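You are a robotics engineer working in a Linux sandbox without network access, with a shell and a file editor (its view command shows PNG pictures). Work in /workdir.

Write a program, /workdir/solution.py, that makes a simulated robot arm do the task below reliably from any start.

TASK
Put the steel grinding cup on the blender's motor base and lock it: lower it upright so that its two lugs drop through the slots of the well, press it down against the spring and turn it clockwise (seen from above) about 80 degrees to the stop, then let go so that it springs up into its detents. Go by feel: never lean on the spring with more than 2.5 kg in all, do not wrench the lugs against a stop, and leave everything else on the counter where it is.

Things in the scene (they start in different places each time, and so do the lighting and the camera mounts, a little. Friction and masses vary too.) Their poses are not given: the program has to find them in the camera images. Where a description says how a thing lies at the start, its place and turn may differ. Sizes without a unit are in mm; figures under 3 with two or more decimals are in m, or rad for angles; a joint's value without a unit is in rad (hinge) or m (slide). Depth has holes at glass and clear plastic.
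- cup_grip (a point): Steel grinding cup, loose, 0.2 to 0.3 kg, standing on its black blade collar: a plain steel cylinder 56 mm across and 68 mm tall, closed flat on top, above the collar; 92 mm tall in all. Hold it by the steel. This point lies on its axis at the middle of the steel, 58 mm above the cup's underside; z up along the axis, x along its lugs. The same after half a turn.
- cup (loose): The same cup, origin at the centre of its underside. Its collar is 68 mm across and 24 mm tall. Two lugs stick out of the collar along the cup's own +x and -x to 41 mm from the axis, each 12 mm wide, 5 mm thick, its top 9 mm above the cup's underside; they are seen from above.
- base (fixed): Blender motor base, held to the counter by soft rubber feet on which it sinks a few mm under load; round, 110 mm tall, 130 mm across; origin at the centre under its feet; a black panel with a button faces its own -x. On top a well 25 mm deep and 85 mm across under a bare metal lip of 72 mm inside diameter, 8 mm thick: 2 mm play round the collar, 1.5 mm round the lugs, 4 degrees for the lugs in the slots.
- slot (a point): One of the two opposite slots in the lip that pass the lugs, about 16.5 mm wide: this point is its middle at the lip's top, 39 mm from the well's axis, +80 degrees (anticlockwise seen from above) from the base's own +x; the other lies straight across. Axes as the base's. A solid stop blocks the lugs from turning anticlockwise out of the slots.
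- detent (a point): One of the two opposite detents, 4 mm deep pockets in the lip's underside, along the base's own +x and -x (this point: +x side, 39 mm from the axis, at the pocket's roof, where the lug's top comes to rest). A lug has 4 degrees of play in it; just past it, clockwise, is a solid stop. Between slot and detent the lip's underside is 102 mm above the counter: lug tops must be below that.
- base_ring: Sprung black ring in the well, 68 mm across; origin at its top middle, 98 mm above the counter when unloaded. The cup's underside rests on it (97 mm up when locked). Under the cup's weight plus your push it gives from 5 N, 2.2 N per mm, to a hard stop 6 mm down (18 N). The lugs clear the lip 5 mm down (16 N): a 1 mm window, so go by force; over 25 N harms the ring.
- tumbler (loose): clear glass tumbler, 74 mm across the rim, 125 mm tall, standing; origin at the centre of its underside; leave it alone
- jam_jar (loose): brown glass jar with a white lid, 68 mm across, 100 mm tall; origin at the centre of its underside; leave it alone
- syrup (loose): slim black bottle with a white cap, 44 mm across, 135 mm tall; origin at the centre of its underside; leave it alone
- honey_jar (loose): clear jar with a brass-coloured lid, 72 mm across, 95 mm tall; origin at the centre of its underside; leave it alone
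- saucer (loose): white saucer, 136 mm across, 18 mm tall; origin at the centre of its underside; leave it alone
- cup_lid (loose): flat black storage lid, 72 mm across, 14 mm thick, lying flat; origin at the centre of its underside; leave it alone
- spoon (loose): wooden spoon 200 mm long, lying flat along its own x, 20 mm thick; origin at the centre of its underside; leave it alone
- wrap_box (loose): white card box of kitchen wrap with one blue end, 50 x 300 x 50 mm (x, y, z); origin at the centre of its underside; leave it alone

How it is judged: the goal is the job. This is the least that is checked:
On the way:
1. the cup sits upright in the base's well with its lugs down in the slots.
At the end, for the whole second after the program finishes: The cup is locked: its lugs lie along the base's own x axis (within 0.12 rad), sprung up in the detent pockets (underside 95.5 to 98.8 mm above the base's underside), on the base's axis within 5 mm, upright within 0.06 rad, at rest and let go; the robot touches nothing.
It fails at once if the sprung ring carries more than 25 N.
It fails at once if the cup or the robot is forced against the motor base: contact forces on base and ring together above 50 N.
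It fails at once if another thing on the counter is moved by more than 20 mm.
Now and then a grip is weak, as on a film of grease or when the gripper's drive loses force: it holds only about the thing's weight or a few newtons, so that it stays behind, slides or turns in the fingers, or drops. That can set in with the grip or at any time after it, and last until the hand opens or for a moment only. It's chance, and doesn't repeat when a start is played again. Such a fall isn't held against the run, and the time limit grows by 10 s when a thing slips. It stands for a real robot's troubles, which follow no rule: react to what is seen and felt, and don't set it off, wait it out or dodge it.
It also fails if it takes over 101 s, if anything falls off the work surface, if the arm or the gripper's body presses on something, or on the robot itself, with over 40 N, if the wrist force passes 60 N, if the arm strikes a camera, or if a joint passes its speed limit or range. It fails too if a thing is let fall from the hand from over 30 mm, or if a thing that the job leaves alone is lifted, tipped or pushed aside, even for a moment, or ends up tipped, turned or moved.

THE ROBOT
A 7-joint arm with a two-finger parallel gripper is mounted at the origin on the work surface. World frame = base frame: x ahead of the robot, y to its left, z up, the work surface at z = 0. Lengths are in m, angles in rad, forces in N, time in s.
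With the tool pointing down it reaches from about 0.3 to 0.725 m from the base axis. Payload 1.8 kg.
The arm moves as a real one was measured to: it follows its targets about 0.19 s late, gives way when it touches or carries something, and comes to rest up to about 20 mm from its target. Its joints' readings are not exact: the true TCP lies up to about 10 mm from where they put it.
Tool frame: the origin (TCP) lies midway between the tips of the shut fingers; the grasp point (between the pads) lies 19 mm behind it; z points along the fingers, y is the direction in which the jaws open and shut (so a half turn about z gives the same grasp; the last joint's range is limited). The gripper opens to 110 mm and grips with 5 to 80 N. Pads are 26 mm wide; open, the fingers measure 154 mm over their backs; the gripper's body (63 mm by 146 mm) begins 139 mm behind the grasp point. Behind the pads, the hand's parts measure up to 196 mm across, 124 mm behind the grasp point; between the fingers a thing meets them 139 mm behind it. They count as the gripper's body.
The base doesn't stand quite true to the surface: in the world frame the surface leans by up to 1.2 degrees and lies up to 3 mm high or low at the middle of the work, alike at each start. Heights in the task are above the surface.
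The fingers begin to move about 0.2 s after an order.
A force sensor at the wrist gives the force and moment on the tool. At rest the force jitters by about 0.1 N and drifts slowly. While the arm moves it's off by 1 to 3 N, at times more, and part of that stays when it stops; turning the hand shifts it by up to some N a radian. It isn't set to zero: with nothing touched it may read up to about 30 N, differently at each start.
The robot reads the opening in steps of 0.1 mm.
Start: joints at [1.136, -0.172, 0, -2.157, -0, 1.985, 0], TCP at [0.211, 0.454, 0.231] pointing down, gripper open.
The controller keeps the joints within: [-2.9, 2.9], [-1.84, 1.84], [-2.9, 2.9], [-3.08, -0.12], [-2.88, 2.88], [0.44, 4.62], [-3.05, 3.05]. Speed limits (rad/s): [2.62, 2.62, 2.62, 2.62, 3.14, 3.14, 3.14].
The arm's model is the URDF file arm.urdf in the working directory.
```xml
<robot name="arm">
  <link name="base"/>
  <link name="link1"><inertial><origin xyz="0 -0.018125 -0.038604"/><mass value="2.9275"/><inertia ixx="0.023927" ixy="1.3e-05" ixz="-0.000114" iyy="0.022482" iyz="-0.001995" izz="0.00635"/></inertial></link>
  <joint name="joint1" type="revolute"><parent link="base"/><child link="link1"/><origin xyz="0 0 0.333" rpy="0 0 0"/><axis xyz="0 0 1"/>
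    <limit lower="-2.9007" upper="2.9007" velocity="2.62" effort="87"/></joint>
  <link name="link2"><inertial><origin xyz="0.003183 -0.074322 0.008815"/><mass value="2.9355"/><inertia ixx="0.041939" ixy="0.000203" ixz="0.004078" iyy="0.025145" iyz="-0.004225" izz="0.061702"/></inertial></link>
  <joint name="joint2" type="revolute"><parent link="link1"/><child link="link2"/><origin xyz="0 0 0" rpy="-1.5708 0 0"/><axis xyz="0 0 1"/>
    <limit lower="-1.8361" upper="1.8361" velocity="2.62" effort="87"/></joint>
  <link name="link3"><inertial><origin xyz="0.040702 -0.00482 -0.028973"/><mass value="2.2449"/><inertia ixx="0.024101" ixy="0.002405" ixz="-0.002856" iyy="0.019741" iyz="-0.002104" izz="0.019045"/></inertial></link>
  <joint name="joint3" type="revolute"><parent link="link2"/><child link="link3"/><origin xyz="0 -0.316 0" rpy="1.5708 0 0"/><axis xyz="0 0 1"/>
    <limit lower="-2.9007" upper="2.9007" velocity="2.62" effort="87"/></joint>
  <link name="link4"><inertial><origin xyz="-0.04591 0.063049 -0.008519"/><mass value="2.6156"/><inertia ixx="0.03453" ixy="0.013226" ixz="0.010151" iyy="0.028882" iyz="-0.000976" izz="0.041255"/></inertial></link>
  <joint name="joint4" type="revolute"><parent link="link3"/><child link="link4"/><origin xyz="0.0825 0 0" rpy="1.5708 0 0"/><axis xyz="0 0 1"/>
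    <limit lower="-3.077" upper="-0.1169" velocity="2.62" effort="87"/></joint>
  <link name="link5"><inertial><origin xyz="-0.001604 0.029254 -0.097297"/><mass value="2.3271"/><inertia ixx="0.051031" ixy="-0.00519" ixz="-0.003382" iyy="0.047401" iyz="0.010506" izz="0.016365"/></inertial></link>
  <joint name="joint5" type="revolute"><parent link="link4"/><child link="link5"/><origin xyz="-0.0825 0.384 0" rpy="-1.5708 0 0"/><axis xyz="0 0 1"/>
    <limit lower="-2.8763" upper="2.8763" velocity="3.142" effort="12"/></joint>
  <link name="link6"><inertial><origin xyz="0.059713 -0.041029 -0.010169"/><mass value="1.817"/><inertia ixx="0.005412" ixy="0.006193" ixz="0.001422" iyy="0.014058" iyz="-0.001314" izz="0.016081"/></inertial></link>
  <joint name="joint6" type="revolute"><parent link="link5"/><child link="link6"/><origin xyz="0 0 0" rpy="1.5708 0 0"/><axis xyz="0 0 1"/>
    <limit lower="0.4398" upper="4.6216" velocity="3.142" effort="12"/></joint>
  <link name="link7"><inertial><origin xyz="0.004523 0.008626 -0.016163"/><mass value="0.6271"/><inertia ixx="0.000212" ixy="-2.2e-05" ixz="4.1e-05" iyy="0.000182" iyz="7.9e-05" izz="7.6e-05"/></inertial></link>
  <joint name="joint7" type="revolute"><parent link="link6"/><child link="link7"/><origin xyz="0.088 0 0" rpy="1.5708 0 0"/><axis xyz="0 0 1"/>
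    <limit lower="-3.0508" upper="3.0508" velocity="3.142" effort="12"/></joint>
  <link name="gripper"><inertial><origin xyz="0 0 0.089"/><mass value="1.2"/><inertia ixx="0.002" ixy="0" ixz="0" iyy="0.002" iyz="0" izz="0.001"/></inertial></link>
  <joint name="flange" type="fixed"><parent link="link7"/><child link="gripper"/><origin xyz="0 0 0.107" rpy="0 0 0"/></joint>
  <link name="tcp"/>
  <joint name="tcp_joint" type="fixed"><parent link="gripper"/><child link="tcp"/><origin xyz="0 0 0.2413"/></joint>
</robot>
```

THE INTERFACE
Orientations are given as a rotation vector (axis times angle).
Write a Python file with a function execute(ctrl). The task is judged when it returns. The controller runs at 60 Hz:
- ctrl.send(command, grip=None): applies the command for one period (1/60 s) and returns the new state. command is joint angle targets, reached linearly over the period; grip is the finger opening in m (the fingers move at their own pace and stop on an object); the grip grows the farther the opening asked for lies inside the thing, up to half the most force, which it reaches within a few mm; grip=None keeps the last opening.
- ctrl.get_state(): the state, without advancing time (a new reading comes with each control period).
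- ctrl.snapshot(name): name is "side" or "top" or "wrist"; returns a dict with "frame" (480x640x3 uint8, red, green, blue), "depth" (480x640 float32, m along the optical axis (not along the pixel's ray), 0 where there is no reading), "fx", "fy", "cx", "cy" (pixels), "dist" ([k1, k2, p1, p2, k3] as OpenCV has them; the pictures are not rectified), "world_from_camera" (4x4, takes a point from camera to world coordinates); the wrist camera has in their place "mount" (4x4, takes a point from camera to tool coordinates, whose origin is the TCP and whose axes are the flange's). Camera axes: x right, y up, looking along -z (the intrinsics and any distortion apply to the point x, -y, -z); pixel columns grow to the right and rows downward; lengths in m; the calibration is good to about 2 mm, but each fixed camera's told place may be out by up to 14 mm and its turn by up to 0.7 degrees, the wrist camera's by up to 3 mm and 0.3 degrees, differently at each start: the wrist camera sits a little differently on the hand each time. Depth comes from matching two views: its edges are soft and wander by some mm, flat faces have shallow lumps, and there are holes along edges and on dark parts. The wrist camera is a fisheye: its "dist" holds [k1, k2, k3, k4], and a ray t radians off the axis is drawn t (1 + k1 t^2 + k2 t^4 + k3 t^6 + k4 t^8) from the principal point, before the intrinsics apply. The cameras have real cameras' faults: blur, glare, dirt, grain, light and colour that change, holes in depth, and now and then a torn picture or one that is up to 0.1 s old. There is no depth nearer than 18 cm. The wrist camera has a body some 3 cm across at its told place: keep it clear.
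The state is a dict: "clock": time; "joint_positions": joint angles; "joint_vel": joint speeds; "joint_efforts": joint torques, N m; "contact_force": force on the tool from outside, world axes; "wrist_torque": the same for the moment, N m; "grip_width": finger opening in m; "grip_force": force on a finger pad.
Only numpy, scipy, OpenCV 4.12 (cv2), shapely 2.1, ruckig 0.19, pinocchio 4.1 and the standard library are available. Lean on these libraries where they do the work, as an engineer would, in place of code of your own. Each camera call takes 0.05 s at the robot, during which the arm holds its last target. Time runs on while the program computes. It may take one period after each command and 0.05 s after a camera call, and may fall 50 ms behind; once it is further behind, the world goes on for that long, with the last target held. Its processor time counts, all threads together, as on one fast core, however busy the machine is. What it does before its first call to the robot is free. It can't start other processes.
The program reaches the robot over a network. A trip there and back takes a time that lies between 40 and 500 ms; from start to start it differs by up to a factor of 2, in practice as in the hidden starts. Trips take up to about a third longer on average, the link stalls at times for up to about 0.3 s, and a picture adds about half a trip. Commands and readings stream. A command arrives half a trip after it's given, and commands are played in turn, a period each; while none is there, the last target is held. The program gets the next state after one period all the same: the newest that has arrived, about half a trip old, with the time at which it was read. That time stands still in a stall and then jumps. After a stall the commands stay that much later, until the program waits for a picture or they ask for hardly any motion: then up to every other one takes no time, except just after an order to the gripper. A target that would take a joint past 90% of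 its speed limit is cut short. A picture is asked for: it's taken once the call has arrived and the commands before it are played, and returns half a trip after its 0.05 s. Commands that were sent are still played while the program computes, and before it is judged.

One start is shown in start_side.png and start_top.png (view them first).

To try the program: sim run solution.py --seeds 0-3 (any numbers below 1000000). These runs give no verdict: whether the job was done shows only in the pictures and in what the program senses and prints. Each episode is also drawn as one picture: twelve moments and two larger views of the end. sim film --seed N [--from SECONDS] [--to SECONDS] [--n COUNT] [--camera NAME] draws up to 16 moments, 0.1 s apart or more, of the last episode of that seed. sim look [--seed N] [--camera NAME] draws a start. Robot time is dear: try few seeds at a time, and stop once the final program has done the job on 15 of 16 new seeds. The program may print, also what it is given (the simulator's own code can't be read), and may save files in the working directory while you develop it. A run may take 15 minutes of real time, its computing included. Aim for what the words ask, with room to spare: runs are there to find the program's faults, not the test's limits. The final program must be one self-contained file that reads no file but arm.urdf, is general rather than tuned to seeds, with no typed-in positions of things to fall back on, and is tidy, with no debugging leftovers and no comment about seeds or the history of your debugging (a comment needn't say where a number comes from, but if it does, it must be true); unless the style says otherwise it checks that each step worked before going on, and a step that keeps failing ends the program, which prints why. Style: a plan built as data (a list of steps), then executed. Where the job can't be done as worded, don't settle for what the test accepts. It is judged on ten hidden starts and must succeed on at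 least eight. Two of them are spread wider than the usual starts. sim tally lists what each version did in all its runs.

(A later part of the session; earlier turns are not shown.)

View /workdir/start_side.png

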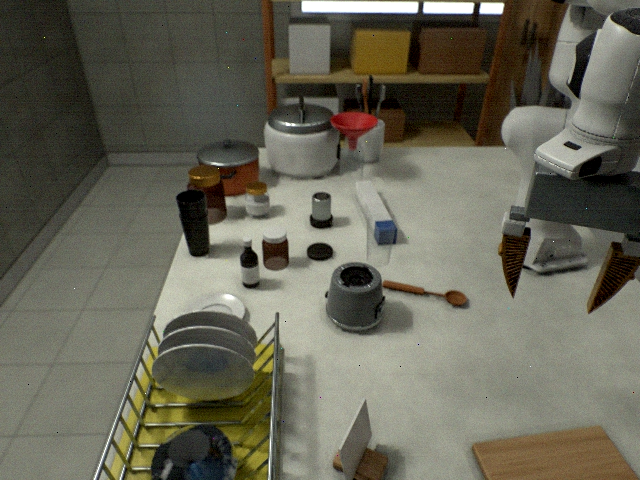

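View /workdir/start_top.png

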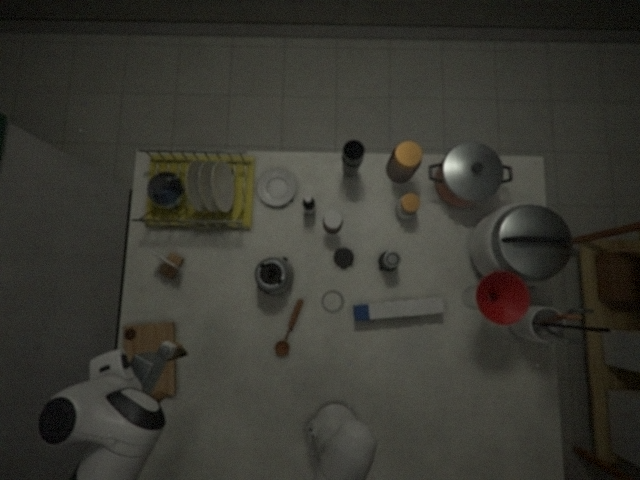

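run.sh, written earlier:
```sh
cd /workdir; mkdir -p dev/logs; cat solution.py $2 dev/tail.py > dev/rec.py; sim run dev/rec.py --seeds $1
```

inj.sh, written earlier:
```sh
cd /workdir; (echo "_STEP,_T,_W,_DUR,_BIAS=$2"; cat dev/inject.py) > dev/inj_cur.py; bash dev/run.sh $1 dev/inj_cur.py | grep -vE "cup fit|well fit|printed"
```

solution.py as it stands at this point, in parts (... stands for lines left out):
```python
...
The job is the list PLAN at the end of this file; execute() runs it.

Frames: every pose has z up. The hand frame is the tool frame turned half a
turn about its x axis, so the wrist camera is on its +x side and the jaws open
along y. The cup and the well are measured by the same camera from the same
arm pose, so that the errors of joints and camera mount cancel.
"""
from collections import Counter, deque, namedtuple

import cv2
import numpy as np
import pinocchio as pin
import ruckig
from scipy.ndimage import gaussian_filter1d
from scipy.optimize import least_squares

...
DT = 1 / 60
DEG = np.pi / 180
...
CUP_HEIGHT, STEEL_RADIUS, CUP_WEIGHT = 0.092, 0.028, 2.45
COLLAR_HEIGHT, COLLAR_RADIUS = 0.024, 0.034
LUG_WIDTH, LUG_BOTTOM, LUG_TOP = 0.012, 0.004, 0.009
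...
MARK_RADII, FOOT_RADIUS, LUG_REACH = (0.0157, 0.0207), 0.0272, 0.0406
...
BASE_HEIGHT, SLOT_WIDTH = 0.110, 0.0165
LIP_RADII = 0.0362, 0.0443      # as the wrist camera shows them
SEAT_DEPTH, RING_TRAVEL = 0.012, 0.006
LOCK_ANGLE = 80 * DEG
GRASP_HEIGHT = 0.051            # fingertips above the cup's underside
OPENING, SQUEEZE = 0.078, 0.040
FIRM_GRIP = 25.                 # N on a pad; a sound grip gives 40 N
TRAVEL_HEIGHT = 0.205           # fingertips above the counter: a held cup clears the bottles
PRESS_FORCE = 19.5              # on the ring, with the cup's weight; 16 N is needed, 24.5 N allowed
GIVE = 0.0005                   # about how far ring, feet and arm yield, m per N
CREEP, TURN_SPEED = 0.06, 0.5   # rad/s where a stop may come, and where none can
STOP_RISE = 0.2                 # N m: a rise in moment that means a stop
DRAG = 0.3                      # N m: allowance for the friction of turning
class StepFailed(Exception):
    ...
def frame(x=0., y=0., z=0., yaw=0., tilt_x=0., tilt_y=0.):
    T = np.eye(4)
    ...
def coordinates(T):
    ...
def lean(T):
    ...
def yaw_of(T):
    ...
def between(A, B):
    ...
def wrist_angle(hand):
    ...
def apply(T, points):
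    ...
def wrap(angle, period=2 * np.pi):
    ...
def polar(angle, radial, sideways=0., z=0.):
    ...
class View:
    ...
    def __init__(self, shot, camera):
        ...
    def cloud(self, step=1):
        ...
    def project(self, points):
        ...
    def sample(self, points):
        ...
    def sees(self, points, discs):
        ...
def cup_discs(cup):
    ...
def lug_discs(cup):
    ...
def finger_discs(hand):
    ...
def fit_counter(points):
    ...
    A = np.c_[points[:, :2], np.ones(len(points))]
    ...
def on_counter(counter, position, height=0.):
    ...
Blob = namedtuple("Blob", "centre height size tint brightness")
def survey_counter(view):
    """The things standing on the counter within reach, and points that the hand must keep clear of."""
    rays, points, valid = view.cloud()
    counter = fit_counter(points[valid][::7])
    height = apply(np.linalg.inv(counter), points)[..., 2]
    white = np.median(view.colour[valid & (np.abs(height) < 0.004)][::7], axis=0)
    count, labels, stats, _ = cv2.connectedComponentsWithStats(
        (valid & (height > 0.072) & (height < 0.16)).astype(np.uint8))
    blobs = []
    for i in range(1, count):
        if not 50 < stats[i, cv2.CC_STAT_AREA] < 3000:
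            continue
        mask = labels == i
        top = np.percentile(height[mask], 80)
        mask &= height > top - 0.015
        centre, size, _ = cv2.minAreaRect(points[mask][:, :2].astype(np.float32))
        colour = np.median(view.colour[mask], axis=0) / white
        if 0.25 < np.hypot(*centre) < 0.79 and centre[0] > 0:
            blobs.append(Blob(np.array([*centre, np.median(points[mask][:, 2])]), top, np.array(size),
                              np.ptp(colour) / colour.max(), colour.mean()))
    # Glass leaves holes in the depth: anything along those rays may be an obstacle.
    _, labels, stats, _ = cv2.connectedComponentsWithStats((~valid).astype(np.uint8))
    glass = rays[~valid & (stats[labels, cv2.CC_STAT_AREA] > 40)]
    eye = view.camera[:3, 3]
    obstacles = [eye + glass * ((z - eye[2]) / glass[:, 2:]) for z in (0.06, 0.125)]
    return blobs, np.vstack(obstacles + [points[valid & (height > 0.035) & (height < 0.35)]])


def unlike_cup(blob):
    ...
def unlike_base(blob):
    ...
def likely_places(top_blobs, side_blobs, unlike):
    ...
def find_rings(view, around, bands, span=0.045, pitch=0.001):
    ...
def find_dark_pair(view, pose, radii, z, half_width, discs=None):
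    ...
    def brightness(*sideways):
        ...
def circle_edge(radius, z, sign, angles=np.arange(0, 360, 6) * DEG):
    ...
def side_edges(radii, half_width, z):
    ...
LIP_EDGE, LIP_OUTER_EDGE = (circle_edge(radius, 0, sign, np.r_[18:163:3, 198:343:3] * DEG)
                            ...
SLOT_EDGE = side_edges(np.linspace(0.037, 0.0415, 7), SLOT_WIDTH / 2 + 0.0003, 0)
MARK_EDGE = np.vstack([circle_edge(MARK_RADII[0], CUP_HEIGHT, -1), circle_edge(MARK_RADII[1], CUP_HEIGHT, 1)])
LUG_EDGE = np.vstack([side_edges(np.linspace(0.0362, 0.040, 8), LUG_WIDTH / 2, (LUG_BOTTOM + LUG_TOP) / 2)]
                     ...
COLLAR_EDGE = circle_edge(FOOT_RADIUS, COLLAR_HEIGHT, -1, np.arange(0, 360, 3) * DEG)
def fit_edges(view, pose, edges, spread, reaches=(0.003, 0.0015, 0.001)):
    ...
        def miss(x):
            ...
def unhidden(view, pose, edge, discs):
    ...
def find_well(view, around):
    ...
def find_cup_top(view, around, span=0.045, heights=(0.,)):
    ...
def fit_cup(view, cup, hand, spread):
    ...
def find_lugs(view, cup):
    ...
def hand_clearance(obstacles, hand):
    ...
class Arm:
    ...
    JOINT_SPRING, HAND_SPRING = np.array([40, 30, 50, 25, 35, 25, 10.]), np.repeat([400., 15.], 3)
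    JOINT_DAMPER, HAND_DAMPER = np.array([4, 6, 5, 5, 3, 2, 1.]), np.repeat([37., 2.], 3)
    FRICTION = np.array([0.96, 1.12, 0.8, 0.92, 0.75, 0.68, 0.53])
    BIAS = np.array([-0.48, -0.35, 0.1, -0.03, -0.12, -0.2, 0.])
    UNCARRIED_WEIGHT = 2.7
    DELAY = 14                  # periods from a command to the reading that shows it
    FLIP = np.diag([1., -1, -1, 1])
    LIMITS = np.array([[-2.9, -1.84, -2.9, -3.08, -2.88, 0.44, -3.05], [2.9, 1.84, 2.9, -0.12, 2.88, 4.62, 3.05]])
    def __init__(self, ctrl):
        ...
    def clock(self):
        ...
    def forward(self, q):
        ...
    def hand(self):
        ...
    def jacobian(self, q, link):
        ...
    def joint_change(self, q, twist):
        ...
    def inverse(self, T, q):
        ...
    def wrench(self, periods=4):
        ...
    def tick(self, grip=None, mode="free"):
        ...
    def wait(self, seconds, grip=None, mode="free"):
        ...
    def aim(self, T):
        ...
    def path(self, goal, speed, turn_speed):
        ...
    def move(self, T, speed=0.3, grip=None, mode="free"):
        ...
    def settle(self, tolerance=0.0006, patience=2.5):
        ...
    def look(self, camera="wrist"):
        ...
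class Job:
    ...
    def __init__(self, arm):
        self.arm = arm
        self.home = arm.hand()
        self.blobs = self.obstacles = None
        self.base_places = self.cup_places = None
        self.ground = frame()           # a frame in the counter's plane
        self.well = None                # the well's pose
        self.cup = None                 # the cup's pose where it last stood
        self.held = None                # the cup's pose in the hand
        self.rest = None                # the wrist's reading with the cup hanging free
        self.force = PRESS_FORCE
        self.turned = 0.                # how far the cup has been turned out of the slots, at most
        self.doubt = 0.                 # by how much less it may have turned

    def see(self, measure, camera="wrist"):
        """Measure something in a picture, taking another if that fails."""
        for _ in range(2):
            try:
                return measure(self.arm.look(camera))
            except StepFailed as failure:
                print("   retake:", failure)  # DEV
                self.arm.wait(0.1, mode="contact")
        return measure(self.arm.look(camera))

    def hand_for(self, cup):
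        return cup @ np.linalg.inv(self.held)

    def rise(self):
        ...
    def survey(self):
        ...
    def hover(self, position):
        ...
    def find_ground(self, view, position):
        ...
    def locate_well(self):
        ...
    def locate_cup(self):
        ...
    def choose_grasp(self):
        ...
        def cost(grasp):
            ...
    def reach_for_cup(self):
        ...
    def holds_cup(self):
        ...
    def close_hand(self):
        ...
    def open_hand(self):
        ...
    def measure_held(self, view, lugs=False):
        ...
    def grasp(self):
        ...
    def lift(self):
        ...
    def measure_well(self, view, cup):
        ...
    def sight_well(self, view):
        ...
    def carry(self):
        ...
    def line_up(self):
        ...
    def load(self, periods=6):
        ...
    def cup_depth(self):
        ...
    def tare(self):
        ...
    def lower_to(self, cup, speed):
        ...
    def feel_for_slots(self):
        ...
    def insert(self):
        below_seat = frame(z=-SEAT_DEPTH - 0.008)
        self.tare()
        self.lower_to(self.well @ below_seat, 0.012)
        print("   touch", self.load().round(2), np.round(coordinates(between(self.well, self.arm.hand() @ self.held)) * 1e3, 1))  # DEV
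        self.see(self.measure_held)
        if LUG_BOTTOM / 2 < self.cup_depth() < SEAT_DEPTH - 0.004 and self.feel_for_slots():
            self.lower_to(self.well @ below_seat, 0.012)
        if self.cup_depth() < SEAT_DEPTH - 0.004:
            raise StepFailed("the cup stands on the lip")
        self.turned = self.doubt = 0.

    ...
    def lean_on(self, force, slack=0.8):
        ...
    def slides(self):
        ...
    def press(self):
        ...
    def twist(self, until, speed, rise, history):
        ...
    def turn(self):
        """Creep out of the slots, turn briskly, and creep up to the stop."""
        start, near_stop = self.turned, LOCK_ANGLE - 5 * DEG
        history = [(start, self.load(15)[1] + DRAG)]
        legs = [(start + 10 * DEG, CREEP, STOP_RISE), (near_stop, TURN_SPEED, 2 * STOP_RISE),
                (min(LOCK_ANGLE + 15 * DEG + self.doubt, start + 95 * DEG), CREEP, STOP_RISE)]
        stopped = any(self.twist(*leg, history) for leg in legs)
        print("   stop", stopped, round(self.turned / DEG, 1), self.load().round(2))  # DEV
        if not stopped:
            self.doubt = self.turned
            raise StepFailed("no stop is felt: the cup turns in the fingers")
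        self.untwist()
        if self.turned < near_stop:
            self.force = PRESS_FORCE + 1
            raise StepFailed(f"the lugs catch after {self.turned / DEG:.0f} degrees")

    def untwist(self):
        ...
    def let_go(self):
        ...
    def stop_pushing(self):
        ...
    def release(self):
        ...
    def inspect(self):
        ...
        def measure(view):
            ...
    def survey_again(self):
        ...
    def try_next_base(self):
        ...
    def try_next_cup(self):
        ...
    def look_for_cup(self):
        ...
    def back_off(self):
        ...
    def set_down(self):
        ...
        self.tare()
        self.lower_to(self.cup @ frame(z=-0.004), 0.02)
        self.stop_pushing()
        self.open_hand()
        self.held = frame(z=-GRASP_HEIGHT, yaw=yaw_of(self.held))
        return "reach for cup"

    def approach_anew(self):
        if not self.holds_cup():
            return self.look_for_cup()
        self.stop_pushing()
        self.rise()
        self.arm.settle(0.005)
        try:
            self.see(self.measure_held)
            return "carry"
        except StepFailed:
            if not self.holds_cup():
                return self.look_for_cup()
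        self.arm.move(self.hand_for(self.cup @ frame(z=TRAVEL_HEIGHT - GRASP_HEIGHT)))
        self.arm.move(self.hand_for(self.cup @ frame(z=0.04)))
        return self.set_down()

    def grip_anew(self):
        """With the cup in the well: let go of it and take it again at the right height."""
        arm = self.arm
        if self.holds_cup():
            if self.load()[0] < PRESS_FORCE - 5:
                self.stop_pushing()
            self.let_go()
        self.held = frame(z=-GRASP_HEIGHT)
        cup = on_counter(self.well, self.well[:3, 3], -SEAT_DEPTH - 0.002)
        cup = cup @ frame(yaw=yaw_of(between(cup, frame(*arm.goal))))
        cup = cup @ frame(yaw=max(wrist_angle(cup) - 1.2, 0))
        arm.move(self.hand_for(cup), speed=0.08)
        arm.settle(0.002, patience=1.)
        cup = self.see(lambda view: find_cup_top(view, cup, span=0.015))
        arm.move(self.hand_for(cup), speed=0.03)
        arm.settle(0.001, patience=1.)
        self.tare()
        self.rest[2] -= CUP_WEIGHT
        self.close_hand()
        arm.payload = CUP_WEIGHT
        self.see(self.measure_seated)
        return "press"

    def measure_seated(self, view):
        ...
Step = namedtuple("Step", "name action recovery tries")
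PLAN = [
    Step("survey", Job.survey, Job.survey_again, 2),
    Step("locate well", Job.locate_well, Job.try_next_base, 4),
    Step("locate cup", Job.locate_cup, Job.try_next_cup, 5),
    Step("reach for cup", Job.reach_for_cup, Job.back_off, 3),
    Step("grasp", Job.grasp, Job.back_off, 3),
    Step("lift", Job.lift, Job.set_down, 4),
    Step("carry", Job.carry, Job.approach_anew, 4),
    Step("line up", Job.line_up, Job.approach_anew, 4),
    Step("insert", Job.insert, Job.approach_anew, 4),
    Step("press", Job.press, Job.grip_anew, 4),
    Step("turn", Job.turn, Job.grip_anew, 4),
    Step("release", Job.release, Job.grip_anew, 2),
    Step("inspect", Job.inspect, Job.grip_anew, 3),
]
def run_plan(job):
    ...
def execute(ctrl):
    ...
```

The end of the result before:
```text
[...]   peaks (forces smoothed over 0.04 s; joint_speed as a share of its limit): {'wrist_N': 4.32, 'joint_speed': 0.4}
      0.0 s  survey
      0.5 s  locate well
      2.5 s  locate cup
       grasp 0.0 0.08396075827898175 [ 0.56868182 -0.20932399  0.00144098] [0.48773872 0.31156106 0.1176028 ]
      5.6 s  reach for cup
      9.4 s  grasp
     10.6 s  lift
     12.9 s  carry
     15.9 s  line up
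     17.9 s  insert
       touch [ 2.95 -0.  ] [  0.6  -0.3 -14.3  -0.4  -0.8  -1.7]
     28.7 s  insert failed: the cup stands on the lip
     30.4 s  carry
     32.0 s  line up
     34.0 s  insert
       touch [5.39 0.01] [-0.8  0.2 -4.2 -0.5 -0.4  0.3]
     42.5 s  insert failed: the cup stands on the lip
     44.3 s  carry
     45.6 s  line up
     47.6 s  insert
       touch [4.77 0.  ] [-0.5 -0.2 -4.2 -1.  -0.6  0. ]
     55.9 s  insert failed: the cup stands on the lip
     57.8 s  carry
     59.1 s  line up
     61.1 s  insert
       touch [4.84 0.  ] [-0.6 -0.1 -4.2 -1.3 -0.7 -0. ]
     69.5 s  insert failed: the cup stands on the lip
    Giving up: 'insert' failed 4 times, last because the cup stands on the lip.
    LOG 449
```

```bash
cd /workdir && python3 - <<'E'
s=open('solution.py').read()
def rep(a,b):
    global s
    assert a in s,a
    s=s.replace(a,b)
def span(a,b,new):
    global s
    i=s.index(a);j=s.index(b,i);s=s[:i]+new+s[j:]
rep("colour = np.median(view.colour[mask], axis=0) / white","colour = (np.median(view.colour[mask], axis=0) + 1) / (white + 1)")
rep('''        if LUG_BOTTOM / 2 < self.cup_depth() < SEAT_DEPTH - 0.004 and self.feel_for_slots():
            self.lower_to''','''        if LUG_BOTTOM / 2 < self.cup_depth() < SEAT_DEPTH - 0.004:
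            if not self.feel_for_slots():
                self.slots_missed = True
                raise StepFailed("the lugs find no slots")
            self.lower_to''')
rep("        self.force = PRESS_FORCE\n","        self.slots_missed = False       # whether the lugs' or the slots' direction has proved wrong\n        self.force = PRESS_FORCE        # the load to keep on the ring\n")
span("    def approach_anew","    def grip_anew",'''    def approach_anew(self):
        """Go back above the well, or, if the cup's pose is in doubt, put it back and measure everything again."""
        if not self.holds_cup():
            return self.look_for_cup()
        self.stop_pushing()
        self.rise()
        self.arm.settle(0.005)
        if not self.slots_missed:
            with suppress(StepFailed):
                self.see(self.measure_held)
                return "carry"
        self.arm.move(self.hand_for(self.cup @ frame(z=TRAVEL_HEIGHT - GRASP_HEIGHT)))
        if not self.holds_cup():
            return self.look_for_cup()
        self.arm.move(self.hand_for(self.cup @ frame(z=0.04)))
        self.arm.settle(0.003)
        self.set_down()
        self.rise()
        self.well, self.slots_missed = None, False
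        return "locate well"

''')
rep("from collections import Counter, deque, namedtuple\n","from collections import Counter, deque, namedtuple\nfrom contextlib import suppress\n")
open('solution.py','w').write(s)
E
cat > dev/lipdrop.py <<'E'

_n=[]
def _lu(job):
    if not _n:
        _n.append(1);a=job.arm;a.move(job.hand_for(job.well@frame(z=.044,yaw=.6)));a.settle();a.wait(.6,.066);a.wait(.6,SQUEEZE);raise StepFailed('injected drop')
    Job.line_up(job)
PLAN[7]=PLAN[7]._replace(action=_lu)
E
bash dev/inj.sh 52 "'insert',0,0,9,(0,0,0,.5)"| grep -v fit; bash dev/run.sh 53 dev/lipdrop.py | grep -v fit
```

```text
seed 52: ran (79.2 s, 0.28 s of it while the program computed)
  peaks (forces smoothed over 0.04 s; joint_speed as a share of its limit): {'wrist_N': 16.48, 'joint_speed': 0.4}
      0.0 s  survey
      0.4 s  locate well
      2.5 s  locate cup
       grasp 0.0 0.08395895767289158 [ 0.56865568 -0.20931467  0.00142085] [0.48774899 0.31156903 0.11762551]
      5.6 s  reach for cup
      9.4 s  grasp
     10.6 s  lift
     12.9 s  carry
     15.8 s  line up
     17.9 s  insert
       touch [4.65 0.01] [-0.1  0.2 -4.3 -0.4  0.3 -0.1]
     27.8 s  insert failed: the lugs find no slots
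     38.2 s  locate well
     41.1 s  locate cup
       grasp 0.0 0.08398007971929194 [ 0.56891433 -0.211553    0.00138523] [0.48770351 0.31150765 0.11748946]
     43.8 s  reach for cup
     47.7 s  grasp
     48.9 s  lift
     51.2 s  carry
     54.3 s  line up
     57.0 s  insert
       touch [ 4.37 -0.01] [  0.1  -0.1 -11.9  -0.6   0.3  -1.3]
     59.7 s  press
       load [19.05  0.  ] 20.7 14.6
     63.7 s  turn
       stop True 84.0 [19.01  0.45]
     72.5 s  release
     77.4 s  inspect
             the cup's top is 80.3 mm above the lip
    The cup is locked.
    LOG 449
seed 53: ran (55.63 s, 0.33 s of it while the program computed)
  peaks (forces smoothed over 0.04 s; joint_speed as a share of its limit): {'wrist_N': 17.31, 'joint_speed': 0.42}
  printed:
      0.0 s  survey
      0.5 s  locate well
      2.8 s  locate cup
       grasp 0.0 0.08031057259862716 [ 0.58817853 -0.25367949  0.00195708] [0.53833974 0.23660025 0.11778718]
      5.7 s  reach for cup
      9.7 s  grasp
     10.9 s  lift
     13.4 s  carry
     16.3 s  line up
     19.1 s  line up failed: injected drop
       grasp 0.0 1.0 [0.53922021 0.23671878 0.11426402] [0.53665602 0.23864595 0.11777532]
     22.4 s  reach for cup
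     26.6 s  grasp
     27.9 s  lift
     29.7 s  carry
     31.5 s  line up
     33.6 s  insert
       touch [5.05 0.03] [  0.2   0.  -12.2  -1.   -0.4  -0.9]
     36.5 s  press
       load [19.18  0.03] 20.9 14.4
     40.5 s  turn
       stop True 84.3 [18.75  0.56]
     49.4 s  release
     53.9 s  inspect
             the cup's top is 80.2 mm above the lip
    The cup is locked.
    LOG 80926
seed 53 drawn, picture: /workdir/pics/film_51_53.png
1 run
```

```bash
cd /workdir && cp solution.py dev/solution_dev.py && python3 - <<'E'
s=open('solution.py').read()
s=s.replace('''            try:
                return measure(self.arm.look(camera))
            except StepFailed as failure:
                print("   retake:", failure)  # DEV
                self.arm.wait(0.1, mode="contact")
''','''            with suppress(StepFailed):
                return measure(self.arm.look(camera))
            self.arm.wait(0.1, mode="contact")
''')
s=''.join(l for l in s.splitlines(True) if '# DEV' not in l)
open('solution.py','w').write(s)
E
awk 'length>120' solution.py; wc -l solution.py; sed -n '1,50p;345,$p' solution.py | head -c 29000
```

```text
1032 solution.py
"""Put the grinding cup on the blender's motor base and lock it.

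The job is the list PLAN at the end of this file; execute() runs it.

Frames: every pose has z up. The hand frame is the tool frame turned half a
turn about its x axis, so the wrist camera is on its +x side and the jaws open
along y. The cup and the well are measured by the same camera from the same
arm pose, so that the errors of joints and camera mount cancel.
"""
from collections import Counter, deque, namedtuple
from contextlib import suppress

import cv2
import numpy as np
import pinocchio as pin
import ruckig
from scipy.ndimage import gaussian_filter1d
from scipy.optimize import least_squares

DT = 1 / 60
DEG = np.pi / 180

# The cup, from its underside.
CUP_HEIGHT, STEEL_RADIUS, CUP_WEIGHT = 0.092, 0.028, 2.45
COLLAR_HEIGHT, COLLAR_RADIUS = 0.024, 0.034
LUG_WIDTH, LUG_BOTTOM, LUG_TOP = 0.012, 0.004, 0.009
# As the wrist camera shows them: the dark ring on its top, the steel's foot, a lug's flat end.
MARK_RADII, FOOT_RADIUS, LUG_REACH = (0.0157, 0.0207), 0.0272, 0.0406

# The well, from the top of its lip.
BASE_HEIGHT, SLOT_WIDTH = 0.110, 0.0165
LIP_RADII = 0.0362, 0.0443      # as the wrist camera shows them
SEAT_DEPTH, RING_TRAVEL = 0.012, 0.006
LOCK_ANGLE = 80 * DEG

GRASP_HEIGHT = 0.051            # fingertips above the cup's underside
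OPENING, SQUEEZE = 0.078, 0.040
FIRM_GRIP = 25.                 # N on a pad; a sound grip gives 40 N
TRAVEL_HEIGHT = 0.205           # fingertips above the counter: a held cup clears the bottles
PRESS_FORCE = 19.5              # on the ring, with the cup's weight; 16 N is needed, 24.5 N allowed
GIVE = 0.0005                   # about how far ring, feet and arm yield, m per N
CREEP, TURN_SPEED = 0.06, 0.5   # rad/s where a stop may come, and where none can
STOP_RISE = 0.2                 # N m: a rise in moment that means a stop
DRAG = 0.3                      # N m: allowance for the friction of turning


class StepFailed(Exception):
    """A step's check failed; the message says why."""


    above_foot = body[body[:, 2] > cup[2, 3] + 1.2 * COLLAR_HEIGHT] - [0, 0, 0, 0.0022]
    edges = [MARK_EDGE, unhidden(view, cup, COLLAR_EDGE, np.vstack([above_foot, fingers]))]
    if spread[3]:
        edges.append(unhidden(view, cup, LUG_EDGE, np.vstack([body, fingers])))
    cup, found = fit_edges(view, cup, edges, spread)
    if min(found) < 0.4:
        raise StepFailed("the cup's outline does not fit")
    return cup


def find_lugs(view, cup):
    """The cup's pose turned to its lugs."""
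    discs = cup_discs(cup)
    angle, contrast = find_dark_pair(view, cup, np.linspace(0.0365, 0.040, 5), LUG_TOP, LUG_WIDTH / 2, discs)
    if contrast < 0.12:
        raise StepFailed("the cup's lugs are not seen")
    cup = cup @ frame(yaw=wrap(angle, np.pi))
    cup, _ = fit_edges(view, cup, [MARK_EDGE, unhidden(view, cup, LUG_EDGE, discs)],
                       [0.001, 0.001, 0, 0.05, 0, 0], reaches=(0.002, 0.0012))
    return cup


def hand_clearance(obstacles, hand):
    """Level distance from the open hand, lowered from above to this pose, to the nearest obstacle point."""
    x, y, z = apply(np.linalg.inv(hand), obstacles).T
    parts = [(-0.015, 0.013, OPENING / 2 + 0.022),      # fingers: lowest height, half sizes in x and y
             (0.11, 0.025, 0.098),                      # their carriers
             (0.14, 0.032, 0.073),                      # the body
             (0.19, 0.085, 0.02)]                       # the camera
    return min(np.hypot(np.maximum(np.abs(x) - half_x, 0), np.maximum(np.abs(y) - half_y, 0))[z > low].min(initial=1.)
               for low, half_x, half_y in parts)


# ---------------------------------------------------------------- the arm

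class Arm:
    """Makes the soft, sticky arm follow hand poses, and push.

    Its drives act as springs and dampers between targets and joints. The targets are set off
    by as much as it takes for those springs to supply friction, damping, loads and the push.
    The drives' figures were matched to recordings of the arm in free motion.
    """
    JOINT_SPRING, HAND_SPRING = np.array([40, 30, 50, 25, 35, 25, 10.]), np.repeat([400., 15.], 3)
    JOINT_DAMPER, HAND_DAMPER = np.array([4, 6, 5, 5, 3, 2, 1.]), np.repeat([37., 2.], 3)
    FRICTION = np.array([0.96, 1.12, 0.8, 0.92, 0.75, 0.68, 0.53])
    BIAS = np.array([-0.48, -0.35, 0.1, -0.03, -0.12, -0.2, 0.])
    UNCARRIED_WEIGHT = 2.7
    DELAY = 14                  # periods from a command to the reading that shows it
    FLIP = np.diag([1., -1, -1, 1])
    LIMITS = np.array([[-2.9, -1.84, -2.9, -3.08, -2.88, 0.44, -3.05], [2.9, 1.84, 2.9, -0.12, 2.88, 4.62, 3.05]])

    def __init__(self, ctrl):
        self.model = pin.buildModelFromUrdf("arm.urdf")
        self.data = self.model.createData()
        self.tcp, self.flange = self.model.getFrameId("tcp"), self.model.getFrameId("gripper")
        self.ctrl = ctrl
        self.state = ctrl.get_state()
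        self.fresh = True
        self.wanted = deque([np.array(self.state["joint_positions"])] * self.DELAY, self.DELAY)
        self.goal = coordinates(self.hand())
        self.trim = np.zeros(7)         # torques learnt from the remaining error
        self.urge = np.zeros(7)         # share of each joint's friction that is being overcome
        self.payload = self.push = 0.
        self.wrenches = deque(maxlen=60)

    @property
    def clock(self):
        return self.state["clock"]

    def forward(self, q):
        pin.framesForwardKinematics(self.model, self.data, np.asarray(q))
        return self.data.oMf[self.tcp].homogeneous @ self.FLIP

    def hand(self):
        return self.forward(self.state["joint_positions"])

    def jacobian(self, q, link):
        return pin.computeFrameJacobian(self.model, self.data, q, link, pin.LOCAL_WORLD_ALIGNED)

    def joint_change(self, q, twist):
        """The joint motion, with the third joint still, that gives the hand this motion."""
        return np.insert(np.linalg.solve(np.delete(self.jacobian(q, self.tcp), 2, 1), twist), 2, 0.)

    def inverse(self, T, q):
        for _ in range(2):
            now = self.forward(q)
            q = q + self.joint_change(q, np.r_[T[:3, 3] - now[:3, 3], pin.log3(T[:3, :3] @ now[:3, :3].T)])
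        return q

    def wrench(self, periods=4):
        return np.mean(list(self.wrenches)[-periods:], axis=0)

    def tick(self, grip=None, mode="free"):
        """Command the pose self.goal for one period.

        Mode "free" corrects all errors and "down" all but the height's; "contact" is as "down",
        but never works against an error with more than the springs' own force.
        """
        q = self.inverse(frame(*self.goal), self.wanted[-1])
        speed = (q - self.wanted[-1]) / DT
        acceleration = (speed - (self.wanted[-1] - self.wanted[-2]) / DT) / DT
        error = self.wanted[0] - self.state["joint_positions"]
        self.wanted.append(q)
        J, lifting = self.jacobian(q, self.flange), self.jacobian(q, self.tcp)[2]
        spring = np.diag(self.JOINT_SPRING) + J.T * self.HAND_SPRING @ J
        damper = np.diag(self.JOINT_DAMPER) + J.T * self.HAND_DAMPER @ J
        if not self.fresh:
            error = np.zeros(7)
        elif mode != "free":
            error -= self.joint_change(q, np.eye(6)[2]) * (lifting @ error)
        error = np.sign(error) * np.clip(np.abs(error) - 0.0004, 0, 0.004)
        if mode != "contact" and np.abs(speed).max() < 0.15:
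            self.trim = np.clip(self.trim + 0.8 * DT * np.diag(spring) * error, -1.5, 1.5)
        self.trim[self.trim * error < 0] *= 0.93
        moving = np.clip(speed / 0.002, -1, 1)
        self.urge += 0.35 * (moving + (1 - np.abs(moving)) * 0.95 * np.clip(error / 0.0003, -1, 1) - self.urge)
        torque = (self.BIAS + self.trim + self.FRICTION * self.urge + damper @ speed
                  + pin.crba(self.model, self.data, q) @ np.clip(acceleration, -4, 4)
                  + lifting * (self.UNCARRIED_WEIGHT + self.payload - self.push))
        target = np.clip(q + np.linalg.solve(spring, torque), self.LIMITS[0] + 0.03, self.LIMITS[1] - 0.03)
        before, self.state = self.clock, self.ctrl.send(target, grip)
        self.fresh = self.clock > before
        self.wrenches.append(np.r_[self.state["contact_force"], self.state["wrist_torque"]])

    def wait(self, seconds, grip=None, mode="free"):
        for _ in range(round(seconds / DT)):
            self.tick(grip, mode)

    def aim(self, T):
        """T's coordinates, with the yaw counted so that the last joint stays within a half turn of zero."""
        goal = coordinates(T)
        goal[3] = np.arctan2(goal[1], goal[0]) - wrist_angle(T)
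        return goal

    def path(self, goal, speed, turn_speed):
        """Set self.goal to one pose after another on a straight, smooth way to `goal`."""
        request, motion = ruckig.InputParameter(6), ruckig.Trajectory(6)
        request.current_position, request.target_position = self.goal.tolist(), goal.tolist()
        request.max_velocity = [speed] * 3 + [turn_speed] + [0.5] * 2
        request.max_acceleration = [0.6] * 3 + [2.5] + [1.5] * 2
        request.max_jerk = [3.] * 3 + [12.] * 3
        request.synchronization = ruckig.Synchronization.Phase
        ruckig.Ruckig(6).calculate(request, motion)
        for t in np.arange(DT, motion.duration + DT, DT):
            self.goal = np.array(motion.at_time(min(t, motion.duration))[0])
            yield

    def move(self, T, speed=0.3, grip=None, mode="free"):
        for _ in self.path(self.aim(T), speed, 1.3):
            self.tick(grip, mode)

    def settle(self, tolerance=0.0006, patience=2.5):
        """Wait until the hand stands still within the tolerance (and 7 mrad per mm of it) of its goal."""
        calm = 0
        for n in range(round(patience / DT) + self.DELAY):
            self.tick()
            off = coordinates(between(frame(*self.goal), self.hand()))
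            near = max(np.linalg.norm(off[:2]), abs(off[2]) / 2, np.abs(off[3:]).max() / 7) < tolerance
            still = np.abs(self.state["joint_vel"]).max() < 0.008
            calm = calm + self.fresh if near and still and n >= self.DELAY else 0
            if calm >= 6:
                return

    def look(self, camera="wrist"):
        shot = self.ctrl.snapshot(camera)
        self.state = self.ctrl.get_state()
        if camera == "wrist":
            return View(shot, self.hand() @ self.FLIP @ np.asarray(shot["mount"]))
        return View(shot, shot["world_from_camera"])


# ---------------------------------------------------------------- the job

class Job:
    """The steps of the plan, the ways to recover from their failures, and what they have found out."""

    def __init__(self, arm):
        self.arm = arm
        self.home = arm.hand()
        self.blobs = self.obstacles = None
        self.base_places = self.cup_places = None
        self.ground = frame()           # a frame in the counter's plane
        self.well = None                # the well's pose
        self.cup = None                 # the cup's pose where it last stood
        self.held = None                # the cup's pose in the hand
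        self.rest = None                # the wrist's reading with the cup hanging free
        self.slots_missed = False       # whether the lugs' or the slots' direction has proved wrong
        self.force = PRESS_FORCE        # the load to keep on the ring
        self.turned = 0.                # how far the cup has been turned out of the slots, at most
        self.doubt = 0.                 # by how much less it may have turned

    def see(self, measure, camera="wrist"):
        """Measure something in a picture, taking another if that fails."""
        for _ in range(2):
            with suppress(StepFailed):
                return measure(self.arm.look(camera))
            self.arm.wait(0.1, mode="contact")
        return measure(self.arm.look(camera))

    def hand_for(self, cup):
        return cup @ np.linalg.inv(self.held)

    def rise(self):
        hand = frame(*self.arm.goal)
        height = between(self.ground, hand)[2, 3]
        self.arm.move(hand @ frame(z=max(TRAVEL_HEIGHT - height, 0.)))

    # Finding things

    def survey(self):
        self.blobs, self.obstacles = self.see(survey_counter, "top")
        side_blobs, _ = self.see(survey_counter, "side")
        self.base_places = likely_places(self.blobs, side_blobs, unlike_base)
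        self.cup_places = likely_places(self.blobs, side_blobs, unlike_cup)
        if not self.cup_places or not self.base_places:
            raise StepFailed("the fixed cameras do not show both the base and an upright cup")

    def hover(self, position):
        """Bring the wrist camera straight above a position."""
        bearing = np.arctan2(position[1], position[0])
        reach = np.clip(np.hypot(*position[:2]) - 0.067, 0.3, 0.72)
        self.arm.move(frame(*polar(bearing, reach, 0, max(TRAVEL_HEIGHT, position[2] + 0.09)), bearing), grip=OPENING)
        self.arm.settle(0.005)

    def find_ground(self, view, position):
        _, points, valid = view.cloud(step=6)
        near = valid & (np.linalg.norm(points[..., :2] - position[:2], axis=2) < 0.22)
        self.ground = on_counter(fit_counter(points[near]), position)
        return self.ground

    def locate_well(self):
        if self.well is None:
            position = self.base_places[0]
            self.hover(position)
            self.well = self.see(lambda view: find_well(
                view, self.find_ground(view, position) @ frame(z=BASE_HEIGHT - 0.001)))

    def locate_cup(self):
        position = self.cup_places[0]
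        self.hover(position)
        self.cup = self.see(lambda view: find_lugs(view, find_cup_top(view, self.find_ground(view, position))))
        self.choose_grasp()

    def choose_grasp(self):
        """Take the grasp that clears the neighbours and leaves a lug in the wrist camera's sight."""
        # The top camera's view of the cup tells how far its obstacle points are out.
        shifts = (np.r_[self.cup[:2, 3] - blob.centre[:2], 0] for blob in self.blobs)
        obstacles = self.obstacles + next((shift for shift in shifts if np.linalg.norm(shift) < 0.045), 0)
        distance = np.linalg.norm(obstacles[:, :2] - self.cup[:2, 3], axis=1)
        obstacles = obstacles[(distance > 0.05) & (distance < 0.16)]

        def cost(grasp):
            cup, held = grasp
            hand = cup @ np.linalg.inv(held)
            cramped, wrist = max(0.03 - hand_clearance(obstacles, hand), 0), wrist_angle(hand)
            return cramped / 0.006 + abs(yaw_of(held)) + 0.2 * abs(wrist + 0.6) + 9 * (abs(wrist) > 2.5)

        self.cup, self.held = min(((self.cup @ frame(yaw=half_turn), frame(z=-GRASP_HEIGHT, yaw=offset * DEG))
                                   for half_turn in (0, np.pi) for offset in range(-60, 61, 10)), key=cost)

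    # Picking up

    def reach_for_cup(self):
        arm = self.arm
        arm.move(self.hand_for(self.cup @ frame(z=0.105)), grip=OPENING)
        arm.settle(0.003)
        self.cup = self.see(lambda view: fit_cup(view, find_cup_top(view, self.cup, span=0.02), arm.hand(),
                                                 [0.002, 0.002, 0.001, 0.08, 0, 0]))
        arm.move(self.hand_for(self.cup), speed=0.12)
        arm.settle(0.0012, patience=1.5)
        if np.linalg.norm(between(self.cup, arm.hand() @ self.held)[:3, 3]) > 0.006:
            raise StepFailed("the hand does not get down to the cup")

    def holds_cup(self):
        return abs(self.arm.state["grip_width"] - 2 * STEEL_RADIUS) < 0.009

    def close_hand(self):
        """Close gently on the steel, then squeeze."""
        arm = self.arm
        for opening in np.linspace(OPENING, 2 * STEEL_RADIUS - 0.006, 24):
            arm.tick(opening, "contact")
        arm.wait(0.6, SQUEEZE, "contact")
        for _ in range(60):
            if self.holds_cup() and arm.state["grip_force"] > FIRM_GRIP:
                break
            arm.tick(mode="contact")
        if not self.holds_cup():
            raise StepFailed(f"the fingers closed to {arm.state['grip_width'] * 1e3:.0f} mm, not on the steel")

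    def open_hand(self):
        arm = self.arm
        arm.payload = 0.
        for _ in range(120):
            arm.tick(OPENING, "contact")
            if arm.state["grip_width"] > OPENING - 0.004:
                return
        raise StepFailed("the fingers do not open")

    def measure_held(self, view, lugs=False):
        """Update the cup's pose in the hand; returns how far it has slid there."""
        hand = self.arm.hand()
        cup = find_cup_top(view, hand @ self.held, span=0.015, heights=(0., -0.012, -0.024, 0.012))
        slid = np.linalg.norm(between(hand @ self.held, cup)[:3, 3])
        if lugs or slid > 0.001:
            self.held = between(hand, fit_cup(view, cup, hand, [0.002, 0.002, 0.003, 0.05 * lugs, 0.003, 0.01]))
        return slid

    def grasp(self):
        self.close_hand()
        self.see(lambda view: self.measure_held(view, lugs=True))

    def lift(self):
        arm = self.arm
        arm.payload = CUP_WEIGHT
        arm.move(frame(*arm.goal) @ frame(z=0.02), speed=0.1)
        arm.settle(0.005)
        if not self.holds_cup() or self.see(lambda view: self.measure_held(view, lugs=True)) > 0.003:
            raise StepFailed("the cup slips in the fingers")
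        if arm.state["grip_force"] < FIRM_GRIP:
            raise StepFailed("the grip is weak")
        self.rise()

    # Seating

    def measure_well(self, view, cup):
        """Update the well's pose from what is seen of its lip past the cup."""
        discs = np.vstack([cup_discs(cup), lug_discs(cup), finger_discs(self.arm.hand())])
        edges = [unhidden(view, self.well, edge, discs) for edge in (LIP_EDGE, SLOT_EDGE)]
        well, (lip, _) = fit_edges(view, self.well, edges, [0.003, 0.003, 0, 0.01, 0, 0], (0.005, 0.002, 0.001))
        if lip < 0.5:
            raise StepFailed("the lip is not seen past the cup")
        self.well = well

    def sight_well(self, view):
        """Measure the held cup and the well in one picture."""
        if not self.holds_cup():
            raise StepFailed("the cup has dropped")
        self.measure_held(view)
        self.measure_well(view, self.arm.hand() @ self.held)

    def carry(self):
        arm = self.arm
        if abs(wrap(wrist_angle(self.hand_for(self.well)) + LOCK_ANGLE / 2)) > np.pi / 2:
            self.well = self.well @ frame(yaw=np.pi)
        above = self.hand_for(self.well @ frame(z=TRAVEL_HEIGHT - GRASP_HEIGHT - BASE_HEIGHT))
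        arm.move(above)
        arm.settle(0.005)
        self.see(self.sight_well)

    def line_up(self):
        arm = self.arm
        arm.move(self.hand_for(self.well @ frame(z=0.01)), speed=0.1)
        arm.settle(0.002, patience=1.)
        self.see(self.sight_well)
        arm.move(self.hand_for(self.well @ frame(z=0.005)), speed=0.02)
        arm.settle(0.0007, patience=1.5)

    def load(self, periods=6):
        """The force that carries the cup from below, and the moment that resists turning it clockwise."""
        return (self.arm.wrench(periods) - self.rest)[[2, 5]]

    def cup_depth(self):
        """How far the cup's underside is below the lip's top, if it has not moved in the hand."""
        return -between(self.well, self.arm.hand() @ self.held)[2, 3]

    def tare(self):
        self.arm.wait(0.2)
        self.rest = self.arm.wrench(12)

    def lower_to(self, cup, speed):
        """Lower the cup towards a pose until something carries it."""
        arm = self.arm
        for _ in arm.path(arm.aim(self.hand_for(cup)), speed, 0.1):
            arm.tick(mode="down")
            if self.load()[0] > 3.5:
                break
        arm.wait(0.35, mode="contact")

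    def feel_for_slots(self):
        """With the collar in the well and the lugs on the lip, turn to and fro until they sink in."""
        arm, middle, depth = self.arm, self.arm.goal.copy(), self.cup_depth()
        for swing in (11, -11):
            for _ in arm.path(middle + [0, 0, 0, swing * DEG, 0, 0], 0.01, 0.1):
                arm.tick(mode="contact")
                if self.cup_depth() > depth + 0.0012:
                    self.well = self.well @ frame(yaw=yaw_of(between(self.well, frame(*arm.goal) @ self.held)))
                    arm.wait(0.3, mode="contact")
                    return True
        return False

    def insert(self):
        below_seat = frame(z=-SEAT_DEPTH - 0.008)
        self.tare()
        self.lower_to(self.well @ below_seat, 0.012)
        self.see(self.measure_held)
        if LUG_BOTTOM / 2 < self.cup_depth() < SEAT_DEPTH - 0.004:
            if not self.feel_for_slots():
                self.slots_missed = True
                raise StepFailed("the lugs find no slots")
            self.lower_to(self.well @ below_seat, 0.012)
        if self.cup_depth() < SEAT_DEPTH - 0.004:
            raise StepFailed("the cup stands on the lip")
        self.turned = self.doubt = 0.

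    # Locking

    def lean_on(self, force, slack=0.8):
        """One period of bringing the ring's load to `force`. Returns whether it is there."""
        arm = self.arm
        short = force - self.load()[0]
        there = abs(short) < slack
        if arm.fresh and not there:
            step = np.sign(short) * np.clip(abs(short), 2., 9.) * DT
            arm.push += 0.7 * step
            arm.goal[:3] -= self.well[:3, 2] * GIVE * step
        arm.tick(mode="contact")
        return there

    def slides(self):
        """Whether the hand is lower than its load explains."""
        force = self.load()[0]
        ring = np.clip((force - 5) / 2200, 0.005 * (self.turned > 4 * DEG), RING_TRAVEL)
        return self.cup_depth() > SEAT_DEPTH + ring + 0.00015 * force + 0.008

    def press(self):
        """Press the cup down to the hard stop, levelling it if it was gripped askew."""
        if abs(self.held[2, 3] + GRASP_HEIGHT) > 0.008:
            raise StepFailed("the cup has slid in the fingers")
        arm, steady = self.arm, 0
        cup = frame(*arm.goal) @ self.held
        upright = self.well @ frame(*coordinates(between(self.well, cup))[:4])
        levelling = arm.aim(self.hand_for(upright)) - arm.goal
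        for n in range(480):
            if n < 90:
                arm.goal += levelling / 90
            steady = steady + arm.fresh if self.lean_on(self.force) else 0
            if self.slides():
                raise StepFailed("the cup slides in the fingers")
            if steady > 20:
                return
        raise StepFailed("the load on the ring does not settle")

    def twist(self, until, speed, rise, history):
        """Turn the pressed cup clockwise to an angle; ends early, returning True, if the moment rises.

        Turning shifts the wrist's readings. So the moment is compared with what `history`, a list of
        (angle, moment), holds for 5 degrees earlier, and the push is left alone unless it strays far.
        """
        arm, rate, acceleration = self.arm, 0., 1.5
        while until - self.turned > 1e-4:
            if arm.fresh:
                rate = min(rate + acceleration * DT, speed, np.sqrt(2 * acceleration * (until - self.turned)))
                step = min(rate * DT, until - self.turned)
                arm.goal = arm.aim(self.hand_for(frame(*arm.goal) @ self.held @ frame(yaw=-step)))
                self.turned += step
            self.lean_on(self.force, slack=1.8)
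            force, moment = self.load()
            if force < PRESS_FORCE - 7 or self.slides():
                self.doubt += rate + 3 * DEG
                raise StepFailed("the cup gives way in the fingers")
            if moment > np.interp(self.turned - 5 * DEG, *zip(*history)) + rise:
                return True
            if self.turned > history[0][0] + 2.5 * DEG:
                history.append((self.turned, moment))
        return False

    def turn(self):
        """Creep out of the slots, turn briskly, and creep up to the stop."""
        start, near_stop = self.turned, LOCK_ANGLE - 5 * DEG
        history = [(start, self.load(15)[1] + DRAG)]
        legs = [(start + 10 * DEG, CREEP, STOP_RISE), (near_stop, TURN_SPEED, 2 * STOP_RISE),
                (min(LOCK_ANGLE + 15 * DEG + self.doubt, start + 95 * DEG), CREEP, STOP_RISE)]
        stopped = any(self.twist(*leg, history) for leg in legs)
        if not stopped:
            self.doubt = self.turned
            raise StepFailed("no stop is felt: the cup turns in the fingers")
        self.untwist()
        if self.turned < near_stop:
            self.force = PRESS_FORCE + 1
            raise StepFailed(f"the lugs catch after {self.turned / DEG:.0f} degrees")

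    def untwist(self):
        """Take the lugs' pressure off whatever they have met."""
        arm = self.arm
        goal = arm.goal.copy()
        goal[3] = arm.aim(arm.hand())[3] + 1.5 * DEG
        self.turned -= goal[3] - arm.goal[3]
        for _ in arm.path(goal, 0.01, 0.15):
            arm.tick(mode="contact")

    def let_go(self):
        """Ease off, so that the ring lifts the cup and the arm does not lunge, and open the hand."""
        arm = self.arm
        for _ in range(300):
            if self.load()[0] < 5.5:
                break
            self.lean_on(0.)
        self.stop_pushing()
        self.open_hand()

    def stop_pushing(self):
        arm = self.arm
        arm.push = 0.
        goal = arm.goal.copy()
        goal[2] = max(goal[2], arm.hand()[2, 3])
        for _ in arm.path(goal, 0.05, 0.1):
            arm.tick(mode="contact")

    def release(self):
        self.let_go()
        self.arm.move(frame(*self.arm.goal) @ frame(z=0.075), speed=0.15)
        self.arm.settle(0.005)

    def inspect(self):
        """Sprung up in the detents, the cup's top is 79 mm above the lip; held down by the lip, 75 mm."""
        def measure(view):
            cup = find_cup_top(view, self.well @ frame(z=-SEAT_DEPTH), span=0.015)
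            _, points, valid = view.cloud(step=2)
            x, y, z = apply(np.linalg.inv(cup), points[valid]).T
            radius = np.hypot(x, y)
            top = z[(radius < 0.02) & (np.abs(z - CUP_HEIGHT) < 0.012)]
            rim = z[(np.abs(radius - 0.045) < 0.004) & (np.abs(z - SEAT_DEPTH) < 0.012)]
            if min(len(top), len(rim)) < 30:
                raise StepFailed("there is too little depth on the cup and the lip")
            height = np.median(top) - np.median(rim)
            print(f"         the cup's top is {height * 1e3:.1f} mm above the lip")
            if not 0.0772 < height < 0.083:
                raise StepFailed("the cup has not sprung up into the detents")
        self.see(measure)

    # Recovering: each of these returns the name of the step to go on with

    def survey_again(self):
        self.rise()
        self.arm.move(self.home, speed=0.4)
        self.arm.settle(0.01)
        return "survey"

    def try_next_base(self):
        self.base_places.pop(0)
        return "locate well" if self.base_places else self.survey_again()

    def try_next_cup(self):
        self.cup_places.pop(0)
        return "locate cup" if self.cup_places else self.survey_again()

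    def look_for_cup(self):
        """With the cup out of the hand: look on the base, else on the counter."""
        self.open_hand()
        self.rise()
        self.hover(self.well[:3, 3] + [0, 0, 0.06])
        try:
            cup = find_cup_top(self.arm.look(), self.well, span=0.03, heights=(-SEAT_DEPTH, 0.))
        except StepFailed:
            return self.survey_again()
        if between(self.well, cup)[2, 3] < 0.004 - SEAT_DEPTH:
            self.held = frame(z=-GRASP_HEIGHT)
            self.turned = self.doubt = 0.
            self.arm.move(self.hand_for(cup @ frame(z=0.07)))
            return self.grip_anew()
        self.cup = self.see(lambda view: find_lugs(view, cup))
        self.choose_grasp()
        return "reach for cup"

    def back_off(self):
        self.open_hand()
        self.rise()
        if np.linalg.norm(between(self.well, self.cup)[:2, 3]) < 0.04:
            return self.look_for_cup()
        self.cup_places = [apply(self.cup, np.array([0, 0, CUP_HEIGHT]))]
        return "locate cup"

    def set_down(self):
        """Put the cup back where it stood, and let go."""
        if not self.holds_cup():
            return self.back_off()
        self.tare()
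        self.lower_to(self.cup @ frame(z=-0.004), 0.02)
        self.stop_pushing()
        self.open_hand()
        self.held = frame(z=-GRASP_HEIGHT, yaw=yaw_of(self.held))
        return "reach for cup"

    def approach_anew(self):
        """Go back above the well, or, if the cup's pose is in doubt, put it back and measure everything again."""
        if not self.holds_cup():
            return self.look_for_cup()
        self.stop_pushing()
        self.rise()
        self.arm.settle(0.005)
        if not self.slots
```

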